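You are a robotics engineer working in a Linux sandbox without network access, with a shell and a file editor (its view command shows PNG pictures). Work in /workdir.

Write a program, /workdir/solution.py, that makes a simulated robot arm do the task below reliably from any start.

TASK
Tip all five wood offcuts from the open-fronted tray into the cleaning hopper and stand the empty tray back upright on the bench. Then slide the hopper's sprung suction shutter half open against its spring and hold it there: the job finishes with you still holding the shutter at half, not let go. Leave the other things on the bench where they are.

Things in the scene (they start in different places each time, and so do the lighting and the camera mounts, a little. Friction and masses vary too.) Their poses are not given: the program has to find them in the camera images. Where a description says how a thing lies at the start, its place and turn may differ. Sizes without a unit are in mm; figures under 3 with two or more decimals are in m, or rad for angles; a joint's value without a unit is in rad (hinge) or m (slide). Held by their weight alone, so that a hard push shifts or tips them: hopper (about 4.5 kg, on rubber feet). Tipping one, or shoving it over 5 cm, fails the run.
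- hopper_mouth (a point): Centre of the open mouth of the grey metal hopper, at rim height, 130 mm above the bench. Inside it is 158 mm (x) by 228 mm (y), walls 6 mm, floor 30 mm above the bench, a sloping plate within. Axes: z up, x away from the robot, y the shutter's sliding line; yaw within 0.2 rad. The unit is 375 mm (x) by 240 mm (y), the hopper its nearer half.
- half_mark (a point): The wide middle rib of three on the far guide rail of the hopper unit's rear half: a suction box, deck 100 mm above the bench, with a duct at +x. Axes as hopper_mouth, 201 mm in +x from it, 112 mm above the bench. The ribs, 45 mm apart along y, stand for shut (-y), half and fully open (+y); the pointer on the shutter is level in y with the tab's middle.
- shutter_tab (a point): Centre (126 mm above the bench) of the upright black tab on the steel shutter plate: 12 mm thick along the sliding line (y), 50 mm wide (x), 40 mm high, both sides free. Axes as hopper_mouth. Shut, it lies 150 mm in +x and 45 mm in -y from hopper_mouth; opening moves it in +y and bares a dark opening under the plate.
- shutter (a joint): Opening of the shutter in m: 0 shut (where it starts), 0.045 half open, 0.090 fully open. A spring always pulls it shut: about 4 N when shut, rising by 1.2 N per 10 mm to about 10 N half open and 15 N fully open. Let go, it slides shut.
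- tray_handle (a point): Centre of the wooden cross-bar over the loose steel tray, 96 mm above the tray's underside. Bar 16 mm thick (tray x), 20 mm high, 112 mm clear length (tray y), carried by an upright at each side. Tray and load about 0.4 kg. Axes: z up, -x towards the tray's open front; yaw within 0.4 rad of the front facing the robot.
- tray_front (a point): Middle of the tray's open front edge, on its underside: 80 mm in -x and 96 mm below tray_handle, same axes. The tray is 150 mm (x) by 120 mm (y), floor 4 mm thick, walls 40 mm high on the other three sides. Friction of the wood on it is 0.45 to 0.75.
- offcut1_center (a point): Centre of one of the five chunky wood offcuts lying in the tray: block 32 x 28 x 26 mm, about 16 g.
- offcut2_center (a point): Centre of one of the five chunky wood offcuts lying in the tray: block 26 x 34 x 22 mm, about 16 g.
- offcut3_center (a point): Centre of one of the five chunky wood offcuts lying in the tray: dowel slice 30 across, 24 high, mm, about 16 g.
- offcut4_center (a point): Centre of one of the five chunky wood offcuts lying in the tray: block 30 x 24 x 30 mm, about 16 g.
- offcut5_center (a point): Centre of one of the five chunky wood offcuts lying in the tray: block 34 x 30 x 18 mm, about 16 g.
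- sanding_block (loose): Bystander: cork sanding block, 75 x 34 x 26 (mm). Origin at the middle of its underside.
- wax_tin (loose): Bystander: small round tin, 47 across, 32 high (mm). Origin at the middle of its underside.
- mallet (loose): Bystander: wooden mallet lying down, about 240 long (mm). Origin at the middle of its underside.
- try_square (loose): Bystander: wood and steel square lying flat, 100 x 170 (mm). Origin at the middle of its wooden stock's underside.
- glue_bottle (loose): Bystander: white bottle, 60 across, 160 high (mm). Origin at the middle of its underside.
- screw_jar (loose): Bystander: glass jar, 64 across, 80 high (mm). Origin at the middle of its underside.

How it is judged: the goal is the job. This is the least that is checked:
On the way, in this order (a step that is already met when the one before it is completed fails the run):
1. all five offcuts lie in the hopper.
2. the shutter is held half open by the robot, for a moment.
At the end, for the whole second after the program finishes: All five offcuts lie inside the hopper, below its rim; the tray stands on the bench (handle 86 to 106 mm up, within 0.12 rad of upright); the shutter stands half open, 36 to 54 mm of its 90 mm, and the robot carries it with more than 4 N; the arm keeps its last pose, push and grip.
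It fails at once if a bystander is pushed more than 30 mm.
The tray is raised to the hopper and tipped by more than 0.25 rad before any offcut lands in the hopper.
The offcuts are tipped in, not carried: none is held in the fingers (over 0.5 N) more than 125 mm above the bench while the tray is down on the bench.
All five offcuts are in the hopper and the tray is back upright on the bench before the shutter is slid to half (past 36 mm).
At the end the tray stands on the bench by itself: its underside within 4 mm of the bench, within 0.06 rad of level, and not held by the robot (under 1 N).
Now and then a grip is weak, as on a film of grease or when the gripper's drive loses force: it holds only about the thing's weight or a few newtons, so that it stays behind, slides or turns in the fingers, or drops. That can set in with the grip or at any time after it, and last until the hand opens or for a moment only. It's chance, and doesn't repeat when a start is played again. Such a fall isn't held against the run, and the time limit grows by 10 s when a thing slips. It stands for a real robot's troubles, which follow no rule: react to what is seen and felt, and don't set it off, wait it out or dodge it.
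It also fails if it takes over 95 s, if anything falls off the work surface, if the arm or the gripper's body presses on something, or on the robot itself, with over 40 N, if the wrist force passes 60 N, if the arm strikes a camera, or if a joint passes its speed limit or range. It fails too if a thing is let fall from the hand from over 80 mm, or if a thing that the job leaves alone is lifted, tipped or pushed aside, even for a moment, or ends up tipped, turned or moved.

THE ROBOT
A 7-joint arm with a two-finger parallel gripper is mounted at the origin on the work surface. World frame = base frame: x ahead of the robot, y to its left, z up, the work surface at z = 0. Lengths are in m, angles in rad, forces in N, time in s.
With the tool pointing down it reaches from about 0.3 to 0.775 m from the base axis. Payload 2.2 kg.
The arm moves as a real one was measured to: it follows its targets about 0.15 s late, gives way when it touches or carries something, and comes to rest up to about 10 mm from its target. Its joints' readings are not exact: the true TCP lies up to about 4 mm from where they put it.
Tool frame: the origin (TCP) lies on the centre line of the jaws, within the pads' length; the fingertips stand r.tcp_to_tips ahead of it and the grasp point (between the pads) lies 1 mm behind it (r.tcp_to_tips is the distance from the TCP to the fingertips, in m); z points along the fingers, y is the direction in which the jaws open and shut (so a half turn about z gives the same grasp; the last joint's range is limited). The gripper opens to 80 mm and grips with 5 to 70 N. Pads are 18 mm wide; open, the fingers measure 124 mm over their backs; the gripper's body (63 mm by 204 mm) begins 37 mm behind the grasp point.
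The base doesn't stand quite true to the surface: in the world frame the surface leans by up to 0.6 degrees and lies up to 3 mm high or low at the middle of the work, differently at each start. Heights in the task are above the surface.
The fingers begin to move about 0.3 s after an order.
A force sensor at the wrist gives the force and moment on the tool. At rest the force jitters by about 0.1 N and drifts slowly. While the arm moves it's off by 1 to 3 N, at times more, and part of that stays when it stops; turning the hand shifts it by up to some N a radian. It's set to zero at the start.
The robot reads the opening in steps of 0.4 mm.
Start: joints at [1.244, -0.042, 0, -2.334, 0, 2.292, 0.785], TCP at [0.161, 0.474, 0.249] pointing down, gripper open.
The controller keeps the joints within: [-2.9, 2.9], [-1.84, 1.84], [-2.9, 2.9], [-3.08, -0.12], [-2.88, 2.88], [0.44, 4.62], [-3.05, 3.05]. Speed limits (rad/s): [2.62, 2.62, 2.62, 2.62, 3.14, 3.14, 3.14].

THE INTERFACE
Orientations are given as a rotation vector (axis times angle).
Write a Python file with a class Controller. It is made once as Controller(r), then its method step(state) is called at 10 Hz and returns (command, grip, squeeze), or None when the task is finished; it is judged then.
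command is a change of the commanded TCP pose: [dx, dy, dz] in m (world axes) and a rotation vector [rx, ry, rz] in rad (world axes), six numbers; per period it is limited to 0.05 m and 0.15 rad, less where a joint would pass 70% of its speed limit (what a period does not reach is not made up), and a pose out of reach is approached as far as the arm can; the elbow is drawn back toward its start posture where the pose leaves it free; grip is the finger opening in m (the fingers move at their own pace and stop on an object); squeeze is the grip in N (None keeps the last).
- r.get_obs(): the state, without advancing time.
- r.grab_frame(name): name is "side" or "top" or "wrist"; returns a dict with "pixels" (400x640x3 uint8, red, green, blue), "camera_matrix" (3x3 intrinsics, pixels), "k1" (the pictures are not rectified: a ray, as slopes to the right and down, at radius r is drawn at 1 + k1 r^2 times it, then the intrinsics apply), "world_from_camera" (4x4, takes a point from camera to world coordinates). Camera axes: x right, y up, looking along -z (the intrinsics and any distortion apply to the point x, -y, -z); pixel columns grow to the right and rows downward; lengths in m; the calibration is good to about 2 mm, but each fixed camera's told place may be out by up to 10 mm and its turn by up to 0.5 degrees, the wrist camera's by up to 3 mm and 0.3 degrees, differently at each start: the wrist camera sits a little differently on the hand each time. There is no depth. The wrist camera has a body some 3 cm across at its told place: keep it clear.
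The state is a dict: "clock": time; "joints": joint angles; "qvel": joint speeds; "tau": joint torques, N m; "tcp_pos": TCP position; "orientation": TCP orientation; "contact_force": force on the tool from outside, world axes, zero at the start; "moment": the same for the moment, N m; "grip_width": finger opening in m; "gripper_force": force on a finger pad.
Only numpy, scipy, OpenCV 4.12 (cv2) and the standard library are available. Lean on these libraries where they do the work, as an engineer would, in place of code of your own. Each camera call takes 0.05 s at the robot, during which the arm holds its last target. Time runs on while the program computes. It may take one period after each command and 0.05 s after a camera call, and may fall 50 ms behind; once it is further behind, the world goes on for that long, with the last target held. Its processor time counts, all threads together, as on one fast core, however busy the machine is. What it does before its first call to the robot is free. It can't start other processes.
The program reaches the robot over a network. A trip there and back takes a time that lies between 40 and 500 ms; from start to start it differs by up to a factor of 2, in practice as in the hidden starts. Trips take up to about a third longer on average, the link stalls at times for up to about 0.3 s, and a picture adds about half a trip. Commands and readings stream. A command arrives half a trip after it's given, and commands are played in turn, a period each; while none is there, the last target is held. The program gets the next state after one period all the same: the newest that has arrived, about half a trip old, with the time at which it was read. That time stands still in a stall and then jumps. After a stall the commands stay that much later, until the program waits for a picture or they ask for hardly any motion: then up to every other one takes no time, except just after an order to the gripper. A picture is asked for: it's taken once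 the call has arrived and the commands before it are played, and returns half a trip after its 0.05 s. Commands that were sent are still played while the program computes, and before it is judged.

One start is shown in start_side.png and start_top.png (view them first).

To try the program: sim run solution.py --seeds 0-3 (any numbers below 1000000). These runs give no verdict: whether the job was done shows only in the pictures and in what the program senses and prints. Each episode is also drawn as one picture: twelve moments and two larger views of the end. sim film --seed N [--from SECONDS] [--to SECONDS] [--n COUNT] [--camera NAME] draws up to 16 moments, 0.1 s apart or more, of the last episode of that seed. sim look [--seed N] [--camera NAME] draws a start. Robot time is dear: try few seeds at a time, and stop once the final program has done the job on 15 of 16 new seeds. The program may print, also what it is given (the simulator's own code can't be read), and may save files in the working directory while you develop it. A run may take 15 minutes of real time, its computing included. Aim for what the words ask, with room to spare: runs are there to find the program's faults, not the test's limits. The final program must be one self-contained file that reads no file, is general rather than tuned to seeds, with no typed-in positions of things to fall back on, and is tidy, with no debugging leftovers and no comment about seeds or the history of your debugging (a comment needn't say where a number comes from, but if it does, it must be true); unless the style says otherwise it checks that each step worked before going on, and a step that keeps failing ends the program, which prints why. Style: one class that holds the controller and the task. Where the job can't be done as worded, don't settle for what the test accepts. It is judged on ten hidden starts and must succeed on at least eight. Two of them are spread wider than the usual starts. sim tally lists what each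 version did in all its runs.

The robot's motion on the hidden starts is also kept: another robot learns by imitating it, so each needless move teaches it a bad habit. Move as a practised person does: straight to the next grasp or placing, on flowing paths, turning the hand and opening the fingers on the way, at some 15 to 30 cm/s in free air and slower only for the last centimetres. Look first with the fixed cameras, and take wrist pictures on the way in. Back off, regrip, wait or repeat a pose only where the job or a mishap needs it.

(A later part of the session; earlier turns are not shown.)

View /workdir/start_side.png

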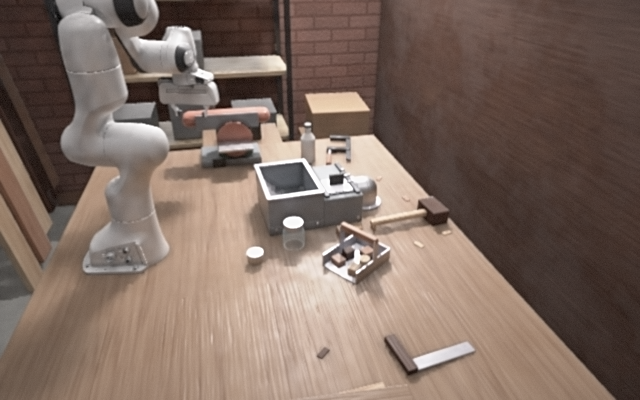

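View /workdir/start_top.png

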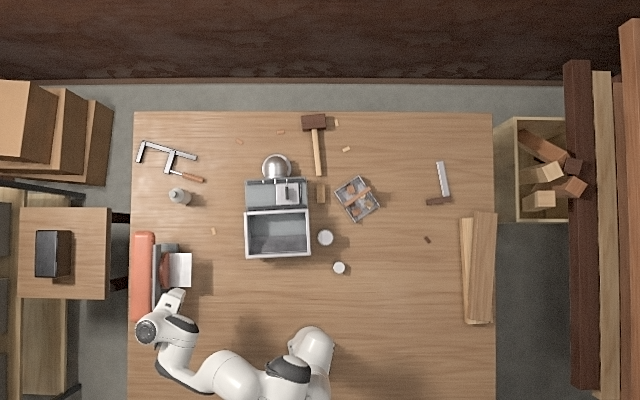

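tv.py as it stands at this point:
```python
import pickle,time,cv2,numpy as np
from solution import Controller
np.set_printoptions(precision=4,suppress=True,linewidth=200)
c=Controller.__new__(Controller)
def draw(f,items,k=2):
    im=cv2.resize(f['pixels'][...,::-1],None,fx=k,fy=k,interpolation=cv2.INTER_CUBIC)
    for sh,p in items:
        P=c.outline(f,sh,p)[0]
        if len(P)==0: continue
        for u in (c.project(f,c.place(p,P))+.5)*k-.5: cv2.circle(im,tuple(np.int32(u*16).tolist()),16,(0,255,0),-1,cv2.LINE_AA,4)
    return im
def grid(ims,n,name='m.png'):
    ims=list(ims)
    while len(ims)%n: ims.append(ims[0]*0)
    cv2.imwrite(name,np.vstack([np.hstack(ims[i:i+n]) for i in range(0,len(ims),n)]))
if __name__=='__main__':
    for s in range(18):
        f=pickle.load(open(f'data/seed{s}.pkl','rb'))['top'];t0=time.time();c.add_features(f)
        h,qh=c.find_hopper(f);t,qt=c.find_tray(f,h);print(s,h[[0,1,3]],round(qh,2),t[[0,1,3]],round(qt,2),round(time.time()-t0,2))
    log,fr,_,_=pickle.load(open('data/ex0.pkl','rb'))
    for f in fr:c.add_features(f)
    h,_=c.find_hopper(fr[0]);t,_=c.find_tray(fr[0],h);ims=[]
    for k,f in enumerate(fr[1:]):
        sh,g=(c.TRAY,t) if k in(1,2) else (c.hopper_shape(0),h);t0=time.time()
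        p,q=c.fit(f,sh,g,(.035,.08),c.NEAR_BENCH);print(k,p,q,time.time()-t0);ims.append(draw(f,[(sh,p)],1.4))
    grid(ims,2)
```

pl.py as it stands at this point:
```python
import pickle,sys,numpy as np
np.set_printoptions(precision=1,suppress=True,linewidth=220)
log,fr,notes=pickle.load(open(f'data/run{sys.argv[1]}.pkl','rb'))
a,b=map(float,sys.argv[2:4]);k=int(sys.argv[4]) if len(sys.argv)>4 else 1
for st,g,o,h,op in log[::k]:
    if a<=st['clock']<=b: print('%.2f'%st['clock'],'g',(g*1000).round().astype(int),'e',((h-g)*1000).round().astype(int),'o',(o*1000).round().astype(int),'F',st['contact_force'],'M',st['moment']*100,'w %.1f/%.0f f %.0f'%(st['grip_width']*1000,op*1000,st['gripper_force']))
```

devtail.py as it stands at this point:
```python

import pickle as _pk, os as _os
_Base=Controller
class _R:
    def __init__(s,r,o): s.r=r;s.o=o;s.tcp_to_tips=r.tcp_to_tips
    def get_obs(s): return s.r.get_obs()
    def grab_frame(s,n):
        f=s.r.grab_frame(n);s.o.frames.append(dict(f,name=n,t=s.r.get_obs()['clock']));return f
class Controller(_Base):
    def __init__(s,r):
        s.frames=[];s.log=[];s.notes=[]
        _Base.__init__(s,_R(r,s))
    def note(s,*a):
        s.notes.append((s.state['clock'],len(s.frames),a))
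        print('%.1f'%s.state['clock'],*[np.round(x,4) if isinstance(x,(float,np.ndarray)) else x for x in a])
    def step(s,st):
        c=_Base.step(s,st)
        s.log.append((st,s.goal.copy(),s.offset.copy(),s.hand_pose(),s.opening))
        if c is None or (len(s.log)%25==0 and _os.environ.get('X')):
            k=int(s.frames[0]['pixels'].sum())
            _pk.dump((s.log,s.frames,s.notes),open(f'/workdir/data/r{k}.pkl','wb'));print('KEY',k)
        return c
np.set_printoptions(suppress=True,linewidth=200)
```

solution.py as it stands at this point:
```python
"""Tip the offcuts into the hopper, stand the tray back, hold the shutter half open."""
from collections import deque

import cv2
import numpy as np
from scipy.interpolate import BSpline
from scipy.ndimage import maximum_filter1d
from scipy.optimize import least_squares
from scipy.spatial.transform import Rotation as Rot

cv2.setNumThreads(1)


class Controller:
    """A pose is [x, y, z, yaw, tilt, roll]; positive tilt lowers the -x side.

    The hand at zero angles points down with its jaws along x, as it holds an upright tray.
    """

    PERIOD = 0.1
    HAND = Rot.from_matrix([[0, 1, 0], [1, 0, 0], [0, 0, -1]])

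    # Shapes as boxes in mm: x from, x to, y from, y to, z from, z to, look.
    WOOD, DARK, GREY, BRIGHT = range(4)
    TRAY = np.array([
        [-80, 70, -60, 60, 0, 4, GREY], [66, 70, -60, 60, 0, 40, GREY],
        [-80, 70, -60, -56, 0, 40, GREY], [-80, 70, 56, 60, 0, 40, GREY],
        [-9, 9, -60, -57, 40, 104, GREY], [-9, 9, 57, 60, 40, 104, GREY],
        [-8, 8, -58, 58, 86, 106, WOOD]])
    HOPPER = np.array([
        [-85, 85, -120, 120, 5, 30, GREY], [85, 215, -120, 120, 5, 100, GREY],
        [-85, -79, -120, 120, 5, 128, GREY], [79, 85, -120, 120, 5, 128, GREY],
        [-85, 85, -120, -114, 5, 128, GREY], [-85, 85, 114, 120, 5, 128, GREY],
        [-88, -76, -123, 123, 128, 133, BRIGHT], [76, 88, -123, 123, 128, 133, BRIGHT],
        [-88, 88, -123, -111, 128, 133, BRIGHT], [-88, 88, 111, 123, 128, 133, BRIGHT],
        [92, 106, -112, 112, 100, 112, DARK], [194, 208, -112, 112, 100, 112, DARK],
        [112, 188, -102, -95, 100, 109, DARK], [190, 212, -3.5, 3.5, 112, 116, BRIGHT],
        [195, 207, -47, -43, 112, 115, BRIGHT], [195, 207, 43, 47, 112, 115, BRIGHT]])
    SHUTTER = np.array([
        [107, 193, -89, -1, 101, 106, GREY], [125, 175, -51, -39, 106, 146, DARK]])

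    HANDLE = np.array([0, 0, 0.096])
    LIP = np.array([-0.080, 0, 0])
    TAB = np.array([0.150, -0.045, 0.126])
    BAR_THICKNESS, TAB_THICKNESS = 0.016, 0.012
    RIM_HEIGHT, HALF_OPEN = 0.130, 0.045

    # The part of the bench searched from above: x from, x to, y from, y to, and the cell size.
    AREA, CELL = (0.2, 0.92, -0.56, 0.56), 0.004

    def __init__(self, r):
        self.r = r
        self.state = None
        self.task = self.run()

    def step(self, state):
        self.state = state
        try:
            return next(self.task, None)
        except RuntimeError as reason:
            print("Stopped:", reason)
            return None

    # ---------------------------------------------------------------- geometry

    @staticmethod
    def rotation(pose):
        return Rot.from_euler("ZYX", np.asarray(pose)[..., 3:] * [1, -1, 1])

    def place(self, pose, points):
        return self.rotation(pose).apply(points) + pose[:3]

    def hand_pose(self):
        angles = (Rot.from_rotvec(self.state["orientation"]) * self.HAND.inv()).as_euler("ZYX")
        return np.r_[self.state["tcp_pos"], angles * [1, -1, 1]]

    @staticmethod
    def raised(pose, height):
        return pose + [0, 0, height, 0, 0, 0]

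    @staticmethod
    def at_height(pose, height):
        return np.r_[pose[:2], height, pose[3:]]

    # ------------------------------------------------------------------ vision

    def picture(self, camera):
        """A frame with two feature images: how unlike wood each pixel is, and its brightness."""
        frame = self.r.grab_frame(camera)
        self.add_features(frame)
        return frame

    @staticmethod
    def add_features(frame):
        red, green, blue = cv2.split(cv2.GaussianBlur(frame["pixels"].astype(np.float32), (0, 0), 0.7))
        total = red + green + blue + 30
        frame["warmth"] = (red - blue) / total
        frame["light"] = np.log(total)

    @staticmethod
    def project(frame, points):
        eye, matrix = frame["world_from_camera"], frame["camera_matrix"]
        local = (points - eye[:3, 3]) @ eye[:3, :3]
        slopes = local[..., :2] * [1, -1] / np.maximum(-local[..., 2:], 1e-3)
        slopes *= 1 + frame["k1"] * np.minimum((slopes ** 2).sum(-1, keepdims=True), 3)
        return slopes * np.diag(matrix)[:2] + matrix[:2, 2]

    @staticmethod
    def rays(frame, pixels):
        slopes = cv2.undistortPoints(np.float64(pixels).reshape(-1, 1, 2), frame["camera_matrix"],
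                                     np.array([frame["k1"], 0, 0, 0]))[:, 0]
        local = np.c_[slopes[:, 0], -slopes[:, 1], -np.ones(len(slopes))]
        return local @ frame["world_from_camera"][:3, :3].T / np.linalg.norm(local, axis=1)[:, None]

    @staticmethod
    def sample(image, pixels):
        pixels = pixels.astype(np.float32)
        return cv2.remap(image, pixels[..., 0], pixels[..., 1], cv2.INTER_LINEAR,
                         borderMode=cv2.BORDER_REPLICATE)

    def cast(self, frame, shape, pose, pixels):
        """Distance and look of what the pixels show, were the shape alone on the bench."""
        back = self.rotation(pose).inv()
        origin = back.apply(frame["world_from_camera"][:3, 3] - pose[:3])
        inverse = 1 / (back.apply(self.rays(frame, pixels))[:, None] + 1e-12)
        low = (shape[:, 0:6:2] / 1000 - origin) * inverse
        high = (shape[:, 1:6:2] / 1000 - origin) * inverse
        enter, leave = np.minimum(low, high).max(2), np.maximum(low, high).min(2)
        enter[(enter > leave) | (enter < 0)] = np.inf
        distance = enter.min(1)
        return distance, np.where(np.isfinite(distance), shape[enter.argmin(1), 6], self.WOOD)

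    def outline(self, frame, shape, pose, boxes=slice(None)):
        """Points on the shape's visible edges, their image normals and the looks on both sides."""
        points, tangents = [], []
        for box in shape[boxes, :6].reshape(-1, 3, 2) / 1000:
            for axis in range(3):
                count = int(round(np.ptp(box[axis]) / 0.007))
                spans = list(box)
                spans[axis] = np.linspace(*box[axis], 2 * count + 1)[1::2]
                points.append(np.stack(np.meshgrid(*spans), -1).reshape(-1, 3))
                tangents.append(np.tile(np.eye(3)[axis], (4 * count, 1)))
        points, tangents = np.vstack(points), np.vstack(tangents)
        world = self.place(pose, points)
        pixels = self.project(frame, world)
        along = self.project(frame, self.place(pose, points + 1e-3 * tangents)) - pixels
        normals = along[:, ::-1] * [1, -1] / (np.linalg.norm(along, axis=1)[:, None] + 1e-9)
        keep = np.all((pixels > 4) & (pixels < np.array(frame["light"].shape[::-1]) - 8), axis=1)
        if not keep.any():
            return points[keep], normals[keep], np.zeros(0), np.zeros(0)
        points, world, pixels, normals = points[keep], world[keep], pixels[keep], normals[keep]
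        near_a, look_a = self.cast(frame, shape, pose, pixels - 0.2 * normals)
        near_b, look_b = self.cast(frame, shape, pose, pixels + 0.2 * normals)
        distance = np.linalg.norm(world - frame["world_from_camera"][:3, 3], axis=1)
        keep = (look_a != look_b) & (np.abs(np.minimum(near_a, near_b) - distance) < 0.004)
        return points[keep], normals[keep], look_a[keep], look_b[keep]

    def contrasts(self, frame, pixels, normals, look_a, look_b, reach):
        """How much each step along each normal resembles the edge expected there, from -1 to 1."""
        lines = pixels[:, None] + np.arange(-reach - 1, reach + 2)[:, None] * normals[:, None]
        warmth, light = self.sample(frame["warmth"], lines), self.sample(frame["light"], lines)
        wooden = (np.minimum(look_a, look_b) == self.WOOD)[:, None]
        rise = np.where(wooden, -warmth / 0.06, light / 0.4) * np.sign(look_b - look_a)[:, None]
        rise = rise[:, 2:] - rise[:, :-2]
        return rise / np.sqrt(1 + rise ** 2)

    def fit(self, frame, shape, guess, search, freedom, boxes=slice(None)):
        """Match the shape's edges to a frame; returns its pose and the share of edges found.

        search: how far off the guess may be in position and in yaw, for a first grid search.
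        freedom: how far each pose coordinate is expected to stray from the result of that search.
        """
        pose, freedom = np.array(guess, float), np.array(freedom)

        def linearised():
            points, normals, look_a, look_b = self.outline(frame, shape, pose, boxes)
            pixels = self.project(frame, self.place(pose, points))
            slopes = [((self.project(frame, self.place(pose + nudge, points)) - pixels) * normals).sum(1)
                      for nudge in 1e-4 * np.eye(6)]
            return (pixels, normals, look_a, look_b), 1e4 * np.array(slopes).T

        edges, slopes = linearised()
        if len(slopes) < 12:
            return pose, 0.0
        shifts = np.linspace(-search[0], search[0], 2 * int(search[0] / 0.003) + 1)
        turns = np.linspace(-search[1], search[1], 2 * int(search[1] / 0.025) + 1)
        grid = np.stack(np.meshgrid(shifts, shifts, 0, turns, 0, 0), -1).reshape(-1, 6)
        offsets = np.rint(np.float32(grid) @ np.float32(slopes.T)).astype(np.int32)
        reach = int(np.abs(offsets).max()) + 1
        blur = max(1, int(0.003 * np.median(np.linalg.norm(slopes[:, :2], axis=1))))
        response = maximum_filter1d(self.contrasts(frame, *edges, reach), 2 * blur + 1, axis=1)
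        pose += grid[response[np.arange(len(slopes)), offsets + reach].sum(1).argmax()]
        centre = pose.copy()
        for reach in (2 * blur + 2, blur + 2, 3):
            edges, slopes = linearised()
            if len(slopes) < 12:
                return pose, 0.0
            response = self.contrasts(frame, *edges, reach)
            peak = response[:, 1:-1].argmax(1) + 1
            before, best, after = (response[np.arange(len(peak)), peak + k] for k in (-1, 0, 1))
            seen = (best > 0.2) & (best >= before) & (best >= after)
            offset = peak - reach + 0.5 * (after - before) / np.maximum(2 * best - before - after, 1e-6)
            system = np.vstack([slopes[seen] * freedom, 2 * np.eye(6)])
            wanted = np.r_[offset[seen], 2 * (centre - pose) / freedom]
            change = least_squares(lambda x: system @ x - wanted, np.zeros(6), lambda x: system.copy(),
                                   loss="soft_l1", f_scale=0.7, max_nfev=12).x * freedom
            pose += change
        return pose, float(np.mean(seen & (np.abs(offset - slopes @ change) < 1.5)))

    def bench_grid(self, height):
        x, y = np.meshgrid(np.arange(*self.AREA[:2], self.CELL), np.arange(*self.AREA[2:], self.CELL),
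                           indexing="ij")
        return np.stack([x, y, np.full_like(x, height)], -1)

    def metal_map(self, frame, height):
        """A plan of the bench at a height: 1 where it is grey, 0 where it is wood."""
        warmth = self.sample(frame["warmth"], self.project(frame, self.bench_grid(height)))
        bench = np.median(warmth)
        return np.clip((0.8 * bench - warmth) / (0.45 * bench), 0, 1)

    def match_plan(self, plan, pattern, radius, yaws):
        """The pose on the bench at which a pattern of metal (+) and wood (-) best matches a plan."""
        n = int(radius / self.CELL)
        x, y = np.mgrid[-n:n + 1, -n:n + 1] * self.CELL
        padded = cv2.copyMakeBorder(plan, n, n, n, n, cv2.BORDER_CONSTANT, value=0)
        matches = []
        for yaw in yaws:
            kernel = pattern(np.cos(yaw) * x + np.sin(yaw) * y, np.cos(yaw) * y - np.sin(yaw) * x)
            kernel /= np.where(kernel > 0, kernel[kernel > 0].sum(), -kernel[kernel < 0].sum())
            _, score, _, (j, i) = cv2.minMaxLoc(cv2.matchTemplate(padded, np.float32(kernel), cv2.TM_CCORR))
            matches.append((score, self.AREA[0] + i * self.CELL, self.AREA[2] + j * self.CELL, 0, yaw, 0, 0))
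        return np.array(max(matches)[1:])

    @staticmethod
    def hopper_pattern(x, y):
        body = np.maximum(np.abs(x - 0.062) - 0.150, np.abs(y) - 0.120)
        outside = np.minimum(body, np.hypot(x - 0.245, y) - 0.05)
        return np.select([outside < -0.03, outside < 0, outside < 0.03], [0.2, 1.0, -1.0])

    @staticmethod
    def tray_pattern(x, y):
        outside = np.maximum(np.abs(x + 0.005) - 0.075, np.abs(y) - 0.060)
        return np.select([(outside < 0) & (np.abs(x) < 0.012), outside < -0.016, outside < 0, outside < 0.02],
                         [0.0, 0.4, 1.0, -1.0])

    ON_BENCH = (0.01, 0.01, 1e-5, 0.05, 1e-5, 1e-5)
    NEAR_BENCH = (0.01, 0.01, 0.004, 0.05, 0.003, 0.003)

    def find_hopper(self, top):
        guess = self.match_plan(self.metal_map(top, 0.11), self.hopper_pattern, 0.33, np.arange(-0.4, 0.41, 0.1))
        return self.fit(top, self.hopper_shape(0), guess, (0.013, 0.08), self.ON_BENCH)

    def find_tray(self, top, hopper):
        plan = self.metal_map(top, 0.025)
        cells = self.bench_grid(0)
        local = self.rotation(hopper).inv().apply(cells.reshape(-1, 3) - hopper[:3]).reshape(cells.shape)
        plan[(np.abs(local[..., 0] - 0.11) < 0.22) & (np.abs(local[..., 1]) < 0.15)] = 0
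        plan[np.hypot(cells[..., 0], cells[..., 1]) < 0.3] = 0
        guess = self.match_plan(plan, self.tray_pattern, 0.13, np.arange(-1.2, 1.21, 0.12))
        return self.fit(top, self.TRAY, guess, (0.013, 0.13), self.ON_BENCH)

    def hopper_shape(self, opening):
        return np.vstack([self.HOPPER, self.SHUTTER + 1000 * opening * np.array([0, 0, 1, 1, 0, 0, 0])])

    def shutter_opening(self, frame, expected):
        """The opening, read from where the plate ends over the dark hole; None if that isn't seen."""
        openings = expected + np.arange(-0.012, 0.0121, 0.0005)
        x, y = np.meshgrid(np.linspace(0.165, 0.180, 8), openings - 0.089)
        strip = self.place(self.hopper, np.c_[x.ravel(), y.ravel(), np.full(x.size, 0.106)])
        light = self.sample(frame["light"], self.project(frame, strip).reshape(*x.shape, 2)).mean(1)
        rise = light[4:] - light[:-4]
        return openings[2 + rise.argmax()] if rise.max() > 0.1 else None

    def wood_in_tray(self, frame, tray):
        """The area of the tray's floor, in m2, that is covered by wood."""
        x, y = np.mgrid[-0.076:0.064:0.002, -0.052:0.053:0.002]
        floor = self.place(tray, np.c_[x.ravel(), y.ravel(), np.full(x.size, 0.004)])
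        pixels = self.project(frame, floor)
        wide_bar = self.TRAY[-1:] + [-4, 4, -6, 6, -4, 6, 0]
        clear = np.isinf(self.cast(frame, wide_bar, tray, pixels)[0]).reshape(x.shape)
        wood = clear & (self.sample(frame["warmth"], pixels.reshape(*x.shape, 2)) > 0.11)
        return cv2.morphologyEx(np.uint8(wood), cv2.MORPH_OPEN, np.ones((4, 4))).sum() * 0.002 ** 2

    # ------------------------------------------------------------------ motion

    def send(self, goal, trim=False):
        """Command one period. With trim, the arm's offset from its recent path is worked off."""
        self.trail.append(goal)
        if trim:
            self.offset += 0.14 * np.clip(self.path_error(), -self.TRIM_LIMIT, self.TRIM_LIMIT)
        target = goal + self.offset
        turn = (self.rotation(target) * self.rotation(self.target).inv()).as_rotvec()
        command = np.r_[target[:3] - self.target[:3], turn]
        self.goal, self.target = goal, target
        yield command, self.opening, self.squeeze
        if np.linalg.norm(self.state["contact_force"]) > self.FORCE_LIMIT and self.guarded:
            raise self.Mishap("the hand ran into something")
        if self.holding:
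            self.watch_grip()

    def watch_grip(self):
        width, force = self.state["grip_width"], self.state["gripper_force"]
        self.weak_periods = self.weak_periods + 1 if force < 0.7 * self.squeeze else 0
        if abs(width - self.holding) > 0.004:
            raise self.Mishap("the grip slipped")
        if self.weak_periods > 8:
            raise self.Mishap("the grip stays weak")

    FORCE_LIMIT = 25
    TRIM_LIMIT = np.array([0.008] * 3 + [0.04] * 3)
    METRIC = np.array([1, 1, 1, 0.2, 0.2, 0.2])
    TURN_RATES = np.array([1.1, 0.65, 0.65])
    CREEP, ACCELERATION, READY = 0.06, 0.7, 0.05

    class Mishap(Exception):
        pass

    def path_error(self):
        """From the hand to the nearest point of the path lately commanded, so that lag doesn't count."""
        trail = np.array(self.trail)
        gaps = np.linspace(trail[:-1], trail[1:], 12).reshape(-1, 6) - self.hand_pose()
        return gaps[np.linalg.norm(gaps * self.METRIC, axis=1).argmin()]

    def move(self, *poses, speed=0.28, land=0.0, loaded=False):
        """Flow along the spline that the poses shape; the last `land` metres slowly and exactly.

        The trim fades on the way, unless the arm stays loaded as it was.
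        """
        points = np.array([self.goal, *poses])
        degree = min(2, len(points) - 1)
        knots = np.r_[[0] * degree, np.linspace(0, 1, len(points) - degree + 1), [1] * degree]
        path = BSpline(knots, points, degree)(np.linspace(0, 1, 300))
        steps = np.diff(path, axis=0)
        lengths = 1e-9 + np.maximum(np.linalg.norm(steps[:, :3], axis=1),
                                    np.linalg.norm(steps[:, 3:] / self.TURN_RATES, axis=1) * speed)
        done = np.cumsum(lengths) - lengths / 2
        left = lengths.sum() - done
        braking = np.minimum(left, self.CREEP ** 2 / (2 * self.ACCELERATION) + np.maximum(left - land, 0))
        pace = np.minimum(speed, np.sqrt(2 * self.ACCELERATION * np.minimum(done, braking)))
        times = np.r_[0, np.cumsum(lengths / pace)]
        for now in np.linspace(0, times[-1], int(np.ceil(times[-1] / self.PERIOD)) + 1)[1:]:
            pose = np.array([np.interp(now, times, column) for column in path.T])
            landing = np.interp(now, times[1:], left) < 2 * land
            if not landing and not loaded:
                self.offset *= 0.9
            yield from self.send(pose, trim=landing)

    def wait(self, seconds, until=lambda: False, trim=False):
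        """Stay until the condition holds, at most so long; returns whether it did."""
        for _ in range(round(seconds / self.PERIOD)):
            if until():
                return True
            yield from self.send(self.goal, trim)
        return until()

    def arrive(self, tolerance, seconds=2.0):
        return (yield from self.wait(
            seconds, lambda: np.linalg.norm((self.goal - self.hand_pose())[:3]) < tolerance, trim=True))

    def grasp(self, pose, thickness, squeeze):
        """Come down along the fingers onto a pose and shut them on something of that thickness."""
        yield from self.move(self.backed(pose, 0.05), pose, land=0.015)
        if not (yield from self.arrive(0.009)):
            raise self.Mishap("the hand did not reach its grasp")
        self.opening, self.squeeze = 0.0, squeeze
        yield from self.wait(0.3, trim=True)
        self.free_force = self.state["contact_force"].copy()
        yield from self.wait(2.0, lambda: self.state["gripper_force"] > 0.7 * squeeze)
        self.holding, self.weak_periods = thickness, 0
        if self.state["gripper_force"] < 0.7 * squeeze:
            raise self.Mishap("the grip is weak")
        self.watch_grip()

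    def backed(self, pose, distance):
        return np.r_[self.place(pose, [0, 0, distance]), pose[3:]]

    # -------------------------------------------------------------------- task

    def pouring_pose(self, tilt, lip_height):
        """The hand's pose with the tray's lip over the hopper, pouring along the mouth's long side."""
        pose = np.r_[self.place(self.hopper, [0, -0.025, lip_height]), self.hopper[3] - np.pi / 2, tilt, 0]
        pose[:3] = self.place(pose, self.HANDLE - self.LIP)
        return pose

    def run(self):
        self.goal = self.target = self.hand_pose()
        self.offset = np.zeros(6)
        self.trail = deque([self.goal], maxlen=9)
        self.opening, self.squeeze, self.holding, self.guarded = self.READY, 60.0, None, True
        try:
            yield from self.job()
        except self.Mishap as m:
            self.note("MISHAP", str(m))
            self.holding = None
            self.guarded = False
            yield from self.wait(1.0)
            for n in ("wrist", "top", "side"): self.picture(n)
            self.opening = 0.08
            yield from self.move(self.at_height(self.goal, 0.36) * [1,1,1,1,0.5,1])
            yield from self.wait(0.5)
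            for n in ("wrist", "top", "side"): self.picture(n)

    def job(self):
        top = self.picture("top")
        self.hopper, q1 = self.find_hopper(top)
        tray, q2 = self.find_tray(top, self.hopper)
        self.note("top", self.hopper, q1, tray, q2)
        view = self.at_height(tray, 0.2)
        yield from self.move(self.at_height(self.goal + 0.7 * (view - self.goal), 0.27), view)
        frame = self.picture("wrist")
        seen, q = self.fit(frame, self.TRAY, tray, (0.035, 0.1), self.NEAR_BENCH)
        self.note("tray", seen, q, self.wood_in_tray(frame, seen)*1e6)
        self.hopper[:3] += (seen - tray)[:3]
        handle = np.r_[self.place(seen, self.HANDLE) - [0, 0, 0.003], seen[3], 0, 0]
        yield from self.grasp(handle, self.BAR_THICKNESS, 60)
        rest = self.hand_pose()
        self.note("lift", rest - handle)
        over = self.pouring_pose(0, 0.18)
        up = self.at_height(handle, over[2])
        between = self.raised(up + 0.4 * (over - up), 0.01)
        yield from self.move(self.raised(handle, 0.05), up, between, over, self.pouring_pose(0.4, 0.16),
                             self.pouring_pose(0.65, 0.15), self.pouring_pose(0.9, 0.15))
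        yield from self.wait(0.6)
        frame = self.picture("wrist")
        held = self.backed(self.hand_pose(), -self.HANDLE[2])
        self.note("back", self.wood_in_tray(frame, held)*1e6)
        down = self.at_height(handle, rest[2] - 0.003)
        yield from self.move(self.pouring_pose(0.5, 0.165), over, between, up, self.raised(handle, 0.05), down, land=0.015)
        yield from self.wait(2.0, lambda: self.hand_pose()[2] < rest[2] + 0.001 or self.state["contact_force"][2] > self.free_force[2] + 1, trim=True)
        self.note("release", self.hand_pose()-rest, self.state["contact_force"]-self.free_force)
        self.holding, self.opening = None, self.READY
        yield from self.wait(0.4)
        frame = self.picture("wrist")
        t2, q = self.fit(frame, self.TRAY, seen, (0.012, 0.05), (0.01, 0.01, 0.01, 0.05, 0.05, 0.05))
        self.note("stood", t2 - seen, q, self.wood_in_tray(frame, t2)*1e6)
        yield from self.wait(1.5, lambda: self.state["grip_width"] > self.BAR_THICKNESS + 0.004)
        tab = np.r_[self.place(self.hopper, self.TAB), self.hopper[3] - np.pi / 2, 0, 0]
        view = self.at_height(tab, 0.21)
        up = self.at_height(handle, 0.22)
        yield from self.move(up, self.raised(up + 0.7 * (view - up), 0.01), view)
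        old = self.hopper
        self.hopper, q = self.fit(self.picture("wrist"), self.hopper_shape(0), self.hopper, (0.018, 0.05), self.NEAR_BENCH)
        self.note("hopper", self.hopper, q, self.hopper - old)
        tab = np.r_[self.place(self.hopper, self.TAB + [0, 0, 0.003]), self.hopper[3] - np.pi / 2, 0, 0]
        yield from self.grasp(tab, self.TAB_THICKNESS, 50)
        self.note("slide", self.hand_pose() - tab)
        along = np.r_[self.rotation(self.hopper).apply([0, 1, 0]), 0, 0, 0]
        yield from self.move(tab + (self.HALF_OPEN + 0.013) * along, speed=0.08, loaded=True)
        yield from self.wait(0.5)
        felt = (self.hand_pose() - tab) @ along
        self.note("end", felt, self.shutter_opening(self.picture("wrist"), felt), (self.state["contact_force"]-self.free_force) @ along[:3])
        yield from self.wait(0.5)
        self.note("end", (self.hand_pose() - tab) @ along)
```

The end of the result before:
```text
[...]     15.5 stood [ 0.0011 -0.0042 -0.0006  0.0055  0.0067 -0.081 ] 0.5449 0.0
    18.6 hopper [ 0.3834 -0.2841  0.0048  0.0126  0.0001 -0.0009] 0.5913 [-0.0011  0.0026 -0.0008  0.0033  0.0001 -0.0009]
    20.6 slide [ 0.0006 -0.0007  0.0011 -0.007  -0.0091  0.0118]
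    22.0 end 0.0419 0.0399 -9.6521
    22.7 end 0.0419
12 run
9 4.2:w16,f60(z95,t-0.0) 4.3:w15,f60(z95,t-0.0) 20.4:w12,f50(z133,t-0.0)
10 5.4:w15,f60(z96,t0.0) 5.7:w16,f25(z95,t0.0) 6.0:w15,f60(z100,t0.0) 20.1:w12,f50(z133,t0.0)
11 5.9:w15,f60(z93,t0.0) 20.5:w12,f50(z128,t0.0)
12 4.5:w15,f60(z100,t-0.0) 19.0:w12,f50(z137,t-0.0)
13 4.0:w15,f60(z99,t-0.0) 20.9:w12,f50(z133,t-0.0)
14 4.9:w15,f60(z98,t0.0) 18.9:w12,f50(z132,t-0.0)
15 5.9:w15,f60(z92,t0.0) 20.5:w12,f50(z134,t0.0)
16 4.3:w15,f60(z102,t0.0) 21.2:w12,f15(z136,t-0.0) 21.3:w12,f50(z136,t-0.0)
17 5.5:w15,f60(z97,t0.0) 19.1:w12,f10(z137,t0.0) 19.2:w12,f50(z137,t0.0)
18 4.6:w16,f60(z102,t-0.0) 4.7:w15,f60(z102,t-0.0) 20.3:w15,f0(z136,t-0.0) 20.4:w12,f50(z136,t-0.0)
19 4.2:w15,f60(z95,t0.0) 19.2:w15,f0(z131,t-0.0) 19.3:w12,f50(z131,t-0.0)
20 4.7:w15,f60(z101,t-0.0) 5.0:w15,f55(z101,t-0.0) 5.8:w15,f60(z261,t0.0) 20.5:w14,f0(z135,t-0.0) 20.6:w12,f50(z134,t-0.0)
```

```bash
cd /workdir; cat > t2.py <<'E'
from tv import *
ims=[]
for s in (11,12,16,20):
    log,fr,notes=pickle.load(open(f'data/run{s}.pkl','rb'))
    N={n[2][0]:n[2] for n in notes};seen=N['tray'][1]
    c.add_features(fr[3]);ims.append(draw(fr[3],[(c.TRAY,seen+N['stood'][1])],1.4))
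grid(ims,2)
E
python3 t2.py; python3 pl.py 20 4.6 6.2; python3 pl.py 10 5.4 6.4
```

View /workdir/m.png

```text
4.62 g [623 266  99 196   0   0] e [ 0  2  3 -8 -3 14] o [ 7  3  0  6 15 16] F [-0.5 -0.3 -0.2] M [-4.3 -0.7 -1.4] w 25.3/0 f 0
4.72 g [623 266 104 196   0   0] e [ 0  2 -2 -8 -3 16] o [ 6  3  0  5 13 15] F [0.3 0.1 0.3] M [ 12.1 -35.4   5.8] w 15.5/0 f 60
4.83 g [623 266 116 196   0   0] e [  0   2 -14  -7  -3  17] o [ 6  3  0  5 12 13] F [-1.8 -0.6  1. ] M [-12.7   6.8  -3.7] w 15.5/0 f 60
4.92 g [623 266 134 196   0   0] e [  0   2 -32  -6  -3  18] o [ 5  2  0  4 11 12] F [-1.7 -0.6  0.5] M [-7.9 -4.4  1.1] w 15.5/0 f 59
5.01 g [623 266 159 196   0   0] e [  1   2 -57  -5  -3  18] o [ 5  2  0  4 10 11] F [-0.9 -0.4 -2.5] M [ -7.4 -10.   -2.8] w 15.5/0 f 56
5.12 g [623 266 187 196   0   0] e [  2   3 -83  -2   2  17] o [ 4  2  0  3  9 10] F [-0.9 -0.3 -5.7] M [-10.7   9.9  -1.3] w 15.5/0 f 56
5.22 g [623 266 214 196   0   0] e [   7    4 -102    1   16   18] o [4 2 0 3 8 9] F [-0.8 -0.5 -5.6] M [-6.7 -1.8 -1.2] w 15.5/0 f 56
5.32 g [621 260 241 180   0   0] e [  12   12 -112   21   25   20] o [3 2 0 3 7 8] F [ 0.3 -2.8 -5.5] M [-6.3 -2.1 -1.5] w 15.5/0 f 56
5.42 g [615 242 261 133   0   0] e [  21   31 -100   71   29   22] o [3 1 0 2 6 7] F [-2.   0.2 -5.9] M [-5.6 -1.5 -0.9] w 15.5/0 f 56
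5.53 g [606 219 273  71   0   0] e [ 28  54 -79 135  29  24] o [3 1 0 2 6 6] F [-1.6  0.3 -3.4] M [-2.5 -0.9 -0.1] w 15.5/0 f 56
5.62 g [597 194 280   4   0   0] e [ 34  76 -56 195  27  25] o [2 1 0 2 5 6] F [-1.2  1.  -1.7] M [10.5  1.5  1.5] w 15.5/0 f 56
5.72 g [588 168 284 -64   0   0] e [ 40  92 -36 240  21  25] o [2 1 0 2 5 5] F [-1.9  2.2 -2.2] M [19.3  0.8  1.7] w 15.5/0 f 56
5.81 g [ 579  142  286 -133    0    0] e [ 47 102 -25 271  15  23] o [2 1 0 2 4 5] F [-0.2  1.7 -3.9] M [21.5 -4.6  0.1] w 15.5/0 f 60
5.92 g [ 569  117  287 -202    0    0] e [ 49  96 -16 272   5  19] o [2 1 0 1 4 4] F [ 0.8 -2.3 -4.4] M [-5.1 -9.  -0.9] w 15.5/0 f 60
6.00 g [ 560   91  288 -272    0    0] e [ 52 100 -13 292  -3  15] o [2 1 0 1 3 4] F [-1.6  0.  -3.7] M [-11.5 -12.1  -0. ] w 15.5/0 f 60
6.12 g [ 551   65  289 -341    0    0] e [ 47  92 -11 277 -19   9] o [1 1 0 1 3 3] F [-0.4  1.2 -4.7] M [-7.7 -9.5 -0.5] w 15.5/0 f 60
5.41 g [ 522 -194   99  263    0    0] e [ 2  2 -3 -7 11 14] o [ 6 -3  1  8 20 -2] F [-1.4  0.7  3.3] M [ 4.4 60.6 -2.1] w 15.5/0 f 60
5.51 g [ 522 -194  112  263    0    0] e [  3   1 -15  -4  12  14] o [ 5 -3  1  7 18 -2] F [-1.4  0.9  4.9] M [ 7.4 68.2 -5.9] w 15.5/0 f 60
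5.54 g [ 522 -194  131  263    0    0] e [  3   1 -34  -3  12  15] o [ 5 -2  0  6 16 -2] F [-1.8  0.7  4.9] M [ 7.4 69.2 -6.6] w 15.5/0 f 60
5.70 g [ 522 -194  156  263    0    0] e [  3   1 -61   3  12  16] o [ 4 -2  0  5 15 -2] F [-0.5 -0.1  1.8] M [-4.  27.  -5.5] w 15.9/0 f 25
5.80 g [ 522 -194  184  263    0    0] e [  3   1 -89   6  12  17] o [ 4 -2  0  5 13 -1] F [-1.  -0.   1.5] M [ 5.  33.9 -8.4] w 15.9/0 f 25
5.91 g [ 522 -194  212  263    0    0] e [   3    0 -117   10   11   15] o [ 4 -2  0  4 12 -1] F [-0.9  0.5 -2.9] M [-3.3 33.1 -3. ] w 15.9/0 f 25
6.01 g [ 521 -190  240  239    0    0] e [   6   -4 -140   37   13    6] o [ 3 -2  0  4 11 -1] F [-1.2  1.3 -5.9] M [15.6 -0.7 -3.7] w 15.5/0 f 60
6.11 g [ 518 -179  264  150    0    0] e [  14  -17 -151  126   21   -5] o [ 3 -1  0  4 10 -1] F [-0.9 -1.7 -6.9] M [-9.1  4.6 -1.4] w 15.5/0 f 60
6.21 g [ 513 -165  276   40    0    0] e [  22  -31 -140  237   27   -7] o [ 3 -1  0  3  9 -1] F [-0.9 -1.7 -7.3] M [-4.9  2.3 -0.3] w 15.5/0 f 60
6.30 g [ 509 -150  281  -70    0    0] e [  28  -45 -116  347   32   -6] o [ 2 -1  0  3  8 -1] F [ 0.3 -1.6 -6.5] M [-3.2 -0.3 -1.1] w 15.5/0 f 60
```

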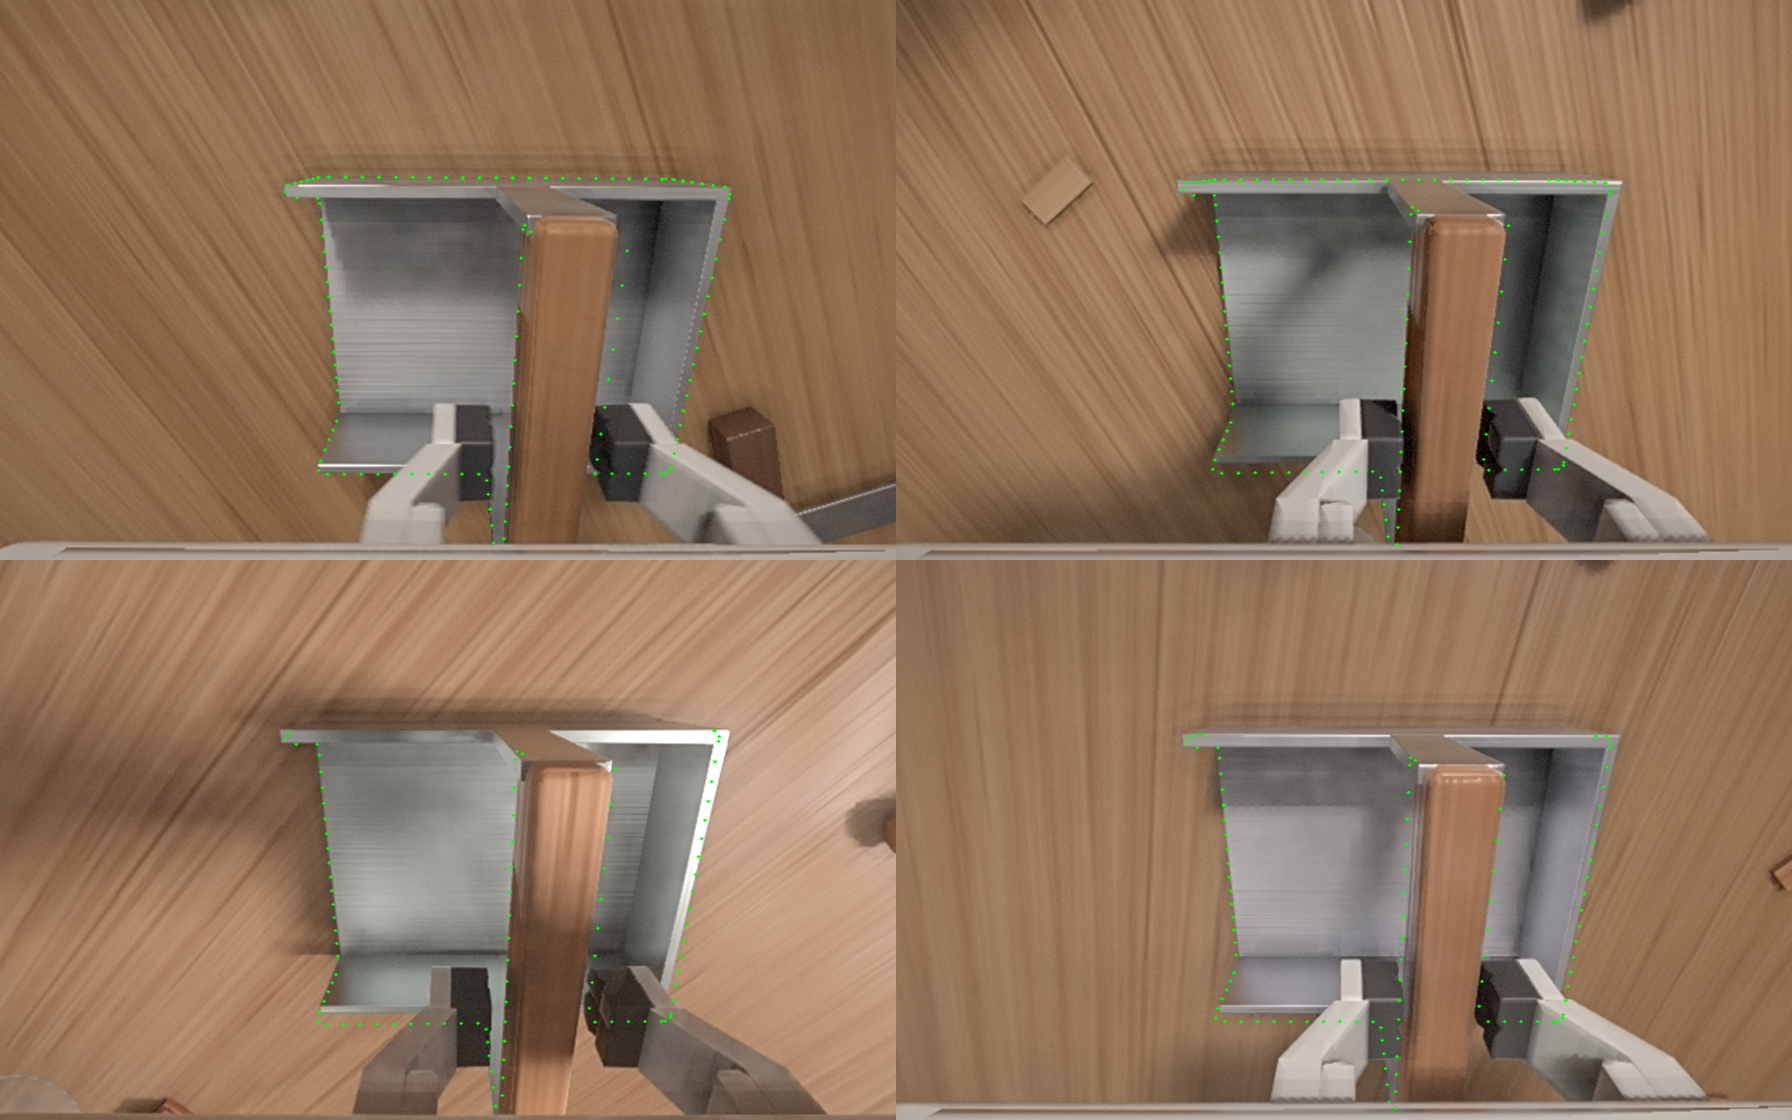

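```bash
cd /workdir; python3 - <<'E'
s=open('solution.py').read()
a=s.index("        near_a, look_a");b=s.index("        return points[keep], normals[keep], look_a[keep]")
s=s[:a]+'''        look_a, look_b = (self.cast(frame, shape, pose, pixels + side * normals)[1] for side in (-0.3, 0.3))
        nearest = self.cast(frame, shape + np.array([1, -1, 1, -1, 1, -1, 0]) / 20, pose, pixels)[0]
        distance = np.linalg.norm(world - frame["world_from_camera"][:3, 3], axis=1)
        keep = (look_a != look_b) & (nearest > distance - 0.002)
'''+s[b:]
s=s.replace("[-8, 8, -58, 58, 86, 106, WOOD]","[-7.5, 7.5, -58, 58, 87, 105, WOOD]")
open('solution.py','w').write(s)
s=open('devtail.py').read()
s=s.replace("        s.log.append(","""        if DROP is not None and c is not None:
            if s.holding and not hasattr(s,'t0'): s.t0=len(s.log)
            if hasattr(s,'t0') and 0<=len(s.log)-s.t0-DROP*10<6: c=(c[0],0.0175,c[2])
        s.log.append(""")
s=s.replace("_Base=Controller","_Base=Controller\nDROP=None")
open('devtail.py','w').write(s)
E
cat > inj.sh <<'E'
#!/bin/bash
# seed:delay pairs
cd /workdir
for p in "$@"; do s=${p%:*}; d=${p#*:}
cat solution.py devtail.py | sed "s/^DROP=None/DROP=$d/" > dev_$s.py; sim run dev_$s.py --seeds $s > inj_$s.log; echo "== drop at $d"; grep -v -e KEY -e printed -e '1 run' inj_$s.log; k=$(grep -o 'KEY [0-9]*' inj_$s.log | cut -d' ' -f2); [ -n "$k" ] && mv data/r$k.pkl data/run$s.pkl; rm dev_$s.py
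done
E
chmod +x inj.sh; ./inj.sh 101:0.3 102:1.2 103:2.0 104:2.8 105:3.8 106:6.5
```

```text
== drop at 0.3
seed 101: ran (10.9 s, 0.21 s of it while the program computed)
  peaks (forces smoothed over 0.04 s; joint_speed as a share of its limit): {'wrist_N': 5.26, 'joint_speed': 0.24}
    0.0 top [ 0.4269 -0.1089 -0.      0.0354 -0.     -0.    ] 0.951 [ 0.5146  0.2313  0.     -0.0756  0.     -0.    ] 0.7671
    2.3 tray [ 0.5142  0.2358  0.002  -0.0738  0.0032 -0.0007] 0.8905 4016.0
    4.5 lift [ 0.0001  0.001   0.0031 -0.0041 -0.0027  0.011 ]
    6.1 MISHAP the grip slipped
seed 101 drawn, picture: /workdir/pics/film_63_101.png
== drop at 1.2
seed 102: ran (12.95 s, 0.18 s of it while the program computed)
  peaks (forces smoothed over 0.04 s; joint_speed as a share of its limit): {'wrist_N': 5.66, 'joint_speed': 0.55}
    0.0 top [ 0.4163  0.216  -0.     -0.0752 -0.      0.    ] 0.9675 [ 0.4953 -0.2858 -0.      0.0731  0.      0.    ] 0.8559
    3.6 tray [ 0.4823 -0.2929 -0.0051  0.0596  0.0051 -0.0001] 0.7158 4508.0
    5.9 lift [ 0.0029 -0.0002  0.0004  0.0084  0.017   0.0146]
    8.4 MISHAP the grip slipped
seed 102 drawn, picture: /workdir/pics/film_64_102.png
== drop at 2.0
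seed 103: ran (12.6 s, 0.1 s of it while the program computed)
  peaks (forces smoothed over 0.04 s; joint_speed as a share of its limit): {'wrist_N': 6.93, 'joint_speed': 0.34}
    0.0 top [ 0.4136 -0.2001 -0.      0.1498 -0.     -0.    ] 0.9427 [ 0.5882  0.3337  0.     -0.108  -0.      0.    ] 0.8292
    2.2 tray [ 0.5877  0.3125  0.0001 -0.1034 -0.     -0.0005] 0.8466 5028.0
    4.5 lift [-0.0006  0.0015  0.001  -0.0041 -0.0045  0.0113]
    7.8 MISHAP the grip slipped
seed 103 drawn, picture: /workdir/pics/film_65_103.png
== drop at 2.8
seed 104: ran (13.95 s, 0.17 s of it while the program computed)
  peaks (forces smoothed over 0.04 s; joint_speed as a share of its limit): {'wrist_N': 5.22, 'joint_speed': 0.49}
    0.0 top [ 0.4244  0.2138 -0.     -0.142  -0.      0.    ] 0.9562 [ 0.5766 -0.1154  0.     -0.0872 -0.      0.    ] 0.806
    3.2 tray [ 0.5892 -0.127   0.0006 -0.0743 -0.0024  0.0001] 0.6471 4188.0
    5.3 lift [ 0.0017  0.0018  0.0025 -0.0018  0.0035  0.0211]
    9.2 MISHAP the grip slipped
seed 104 drawn, picture: /workdir/pics/film_66_104.png
== drop at 3.8
seed 105: ran (23.39 s, 0.09 s of it while the program computed)
  peaks (forces smoothed over 0.04 s; joint_speed as a share of its limit): {'wrist_N': 11.57, 'joint_speed': 0.47}
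    0.0 top [ 0.3761  0.2471 -0.     -0.0011 -0.      0.    ] 0.964 [ 0.4275 -0.3078  0.     -0.3501  0.      0.    ] 0.876
    3.6 tray [ 0.4201 -0.3286  0.0055 -0.3485 -0.0071 -0.    ] 0.6118 4148.0
    5.7 lift [ 0.0028 -0.0005 -0.0007  0.0039  0.0055  0.0166]
    10.1 back 0.0
    14.6 release [-0.0044  0.003   0.0066  0.0008 -0.018  -0.0204] [-0.9282 -0.8936  1.4176]
    15.0 stood [ 0.0065  0.0015  0.0017  0.0172  0.0046 -0.0069] 0.6863 0.0
    17.8 hopper [ 0.3662  0.2259  0.0055  0.01   -0.0034  0.0005] 0.5497 [-0.0024 -0.0003 -0.      0.011  -0.0034  0.0005]
    19.9 slide [0.0002 0.0011 0.002  0.0002 0.0048 0.0018]
    21.3 end 0.046 0.042 -9.3346
    21.9 end 0.046
seed 105 drawn, picture: /workdir/pics/film_67_105.png
== drop at 6.5
seed 106: ran (17.56 s, 0.23 s of it while the program computed)
  peaks (forces smoothed over 0.04 s; joint_speed as a share of its limit): {'wrist_N': 5.82, 'joint_speed': 0.34}
    0.0 top [ 0.404  -0.2738 -0.     -0.0136 -0.     -0.    ] 0.9223 [ 0.5343  0.209   0.      0.155   0.     -0.    ] 0.8268
    2.4 tray [ 0.5353  0.2147  0.0048  0.1699  0.0035 -0.0003] 0.8291 4248.0
    5.0 lift [ 0.0011  0.0018  0.0027 -0.0042  0.0023  0.0184]
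    9.9 back 0.0
    13.0 MISHAP the grip slipped
seed 106 drawn, picture: /workdir/pics/film_68_106.png
```

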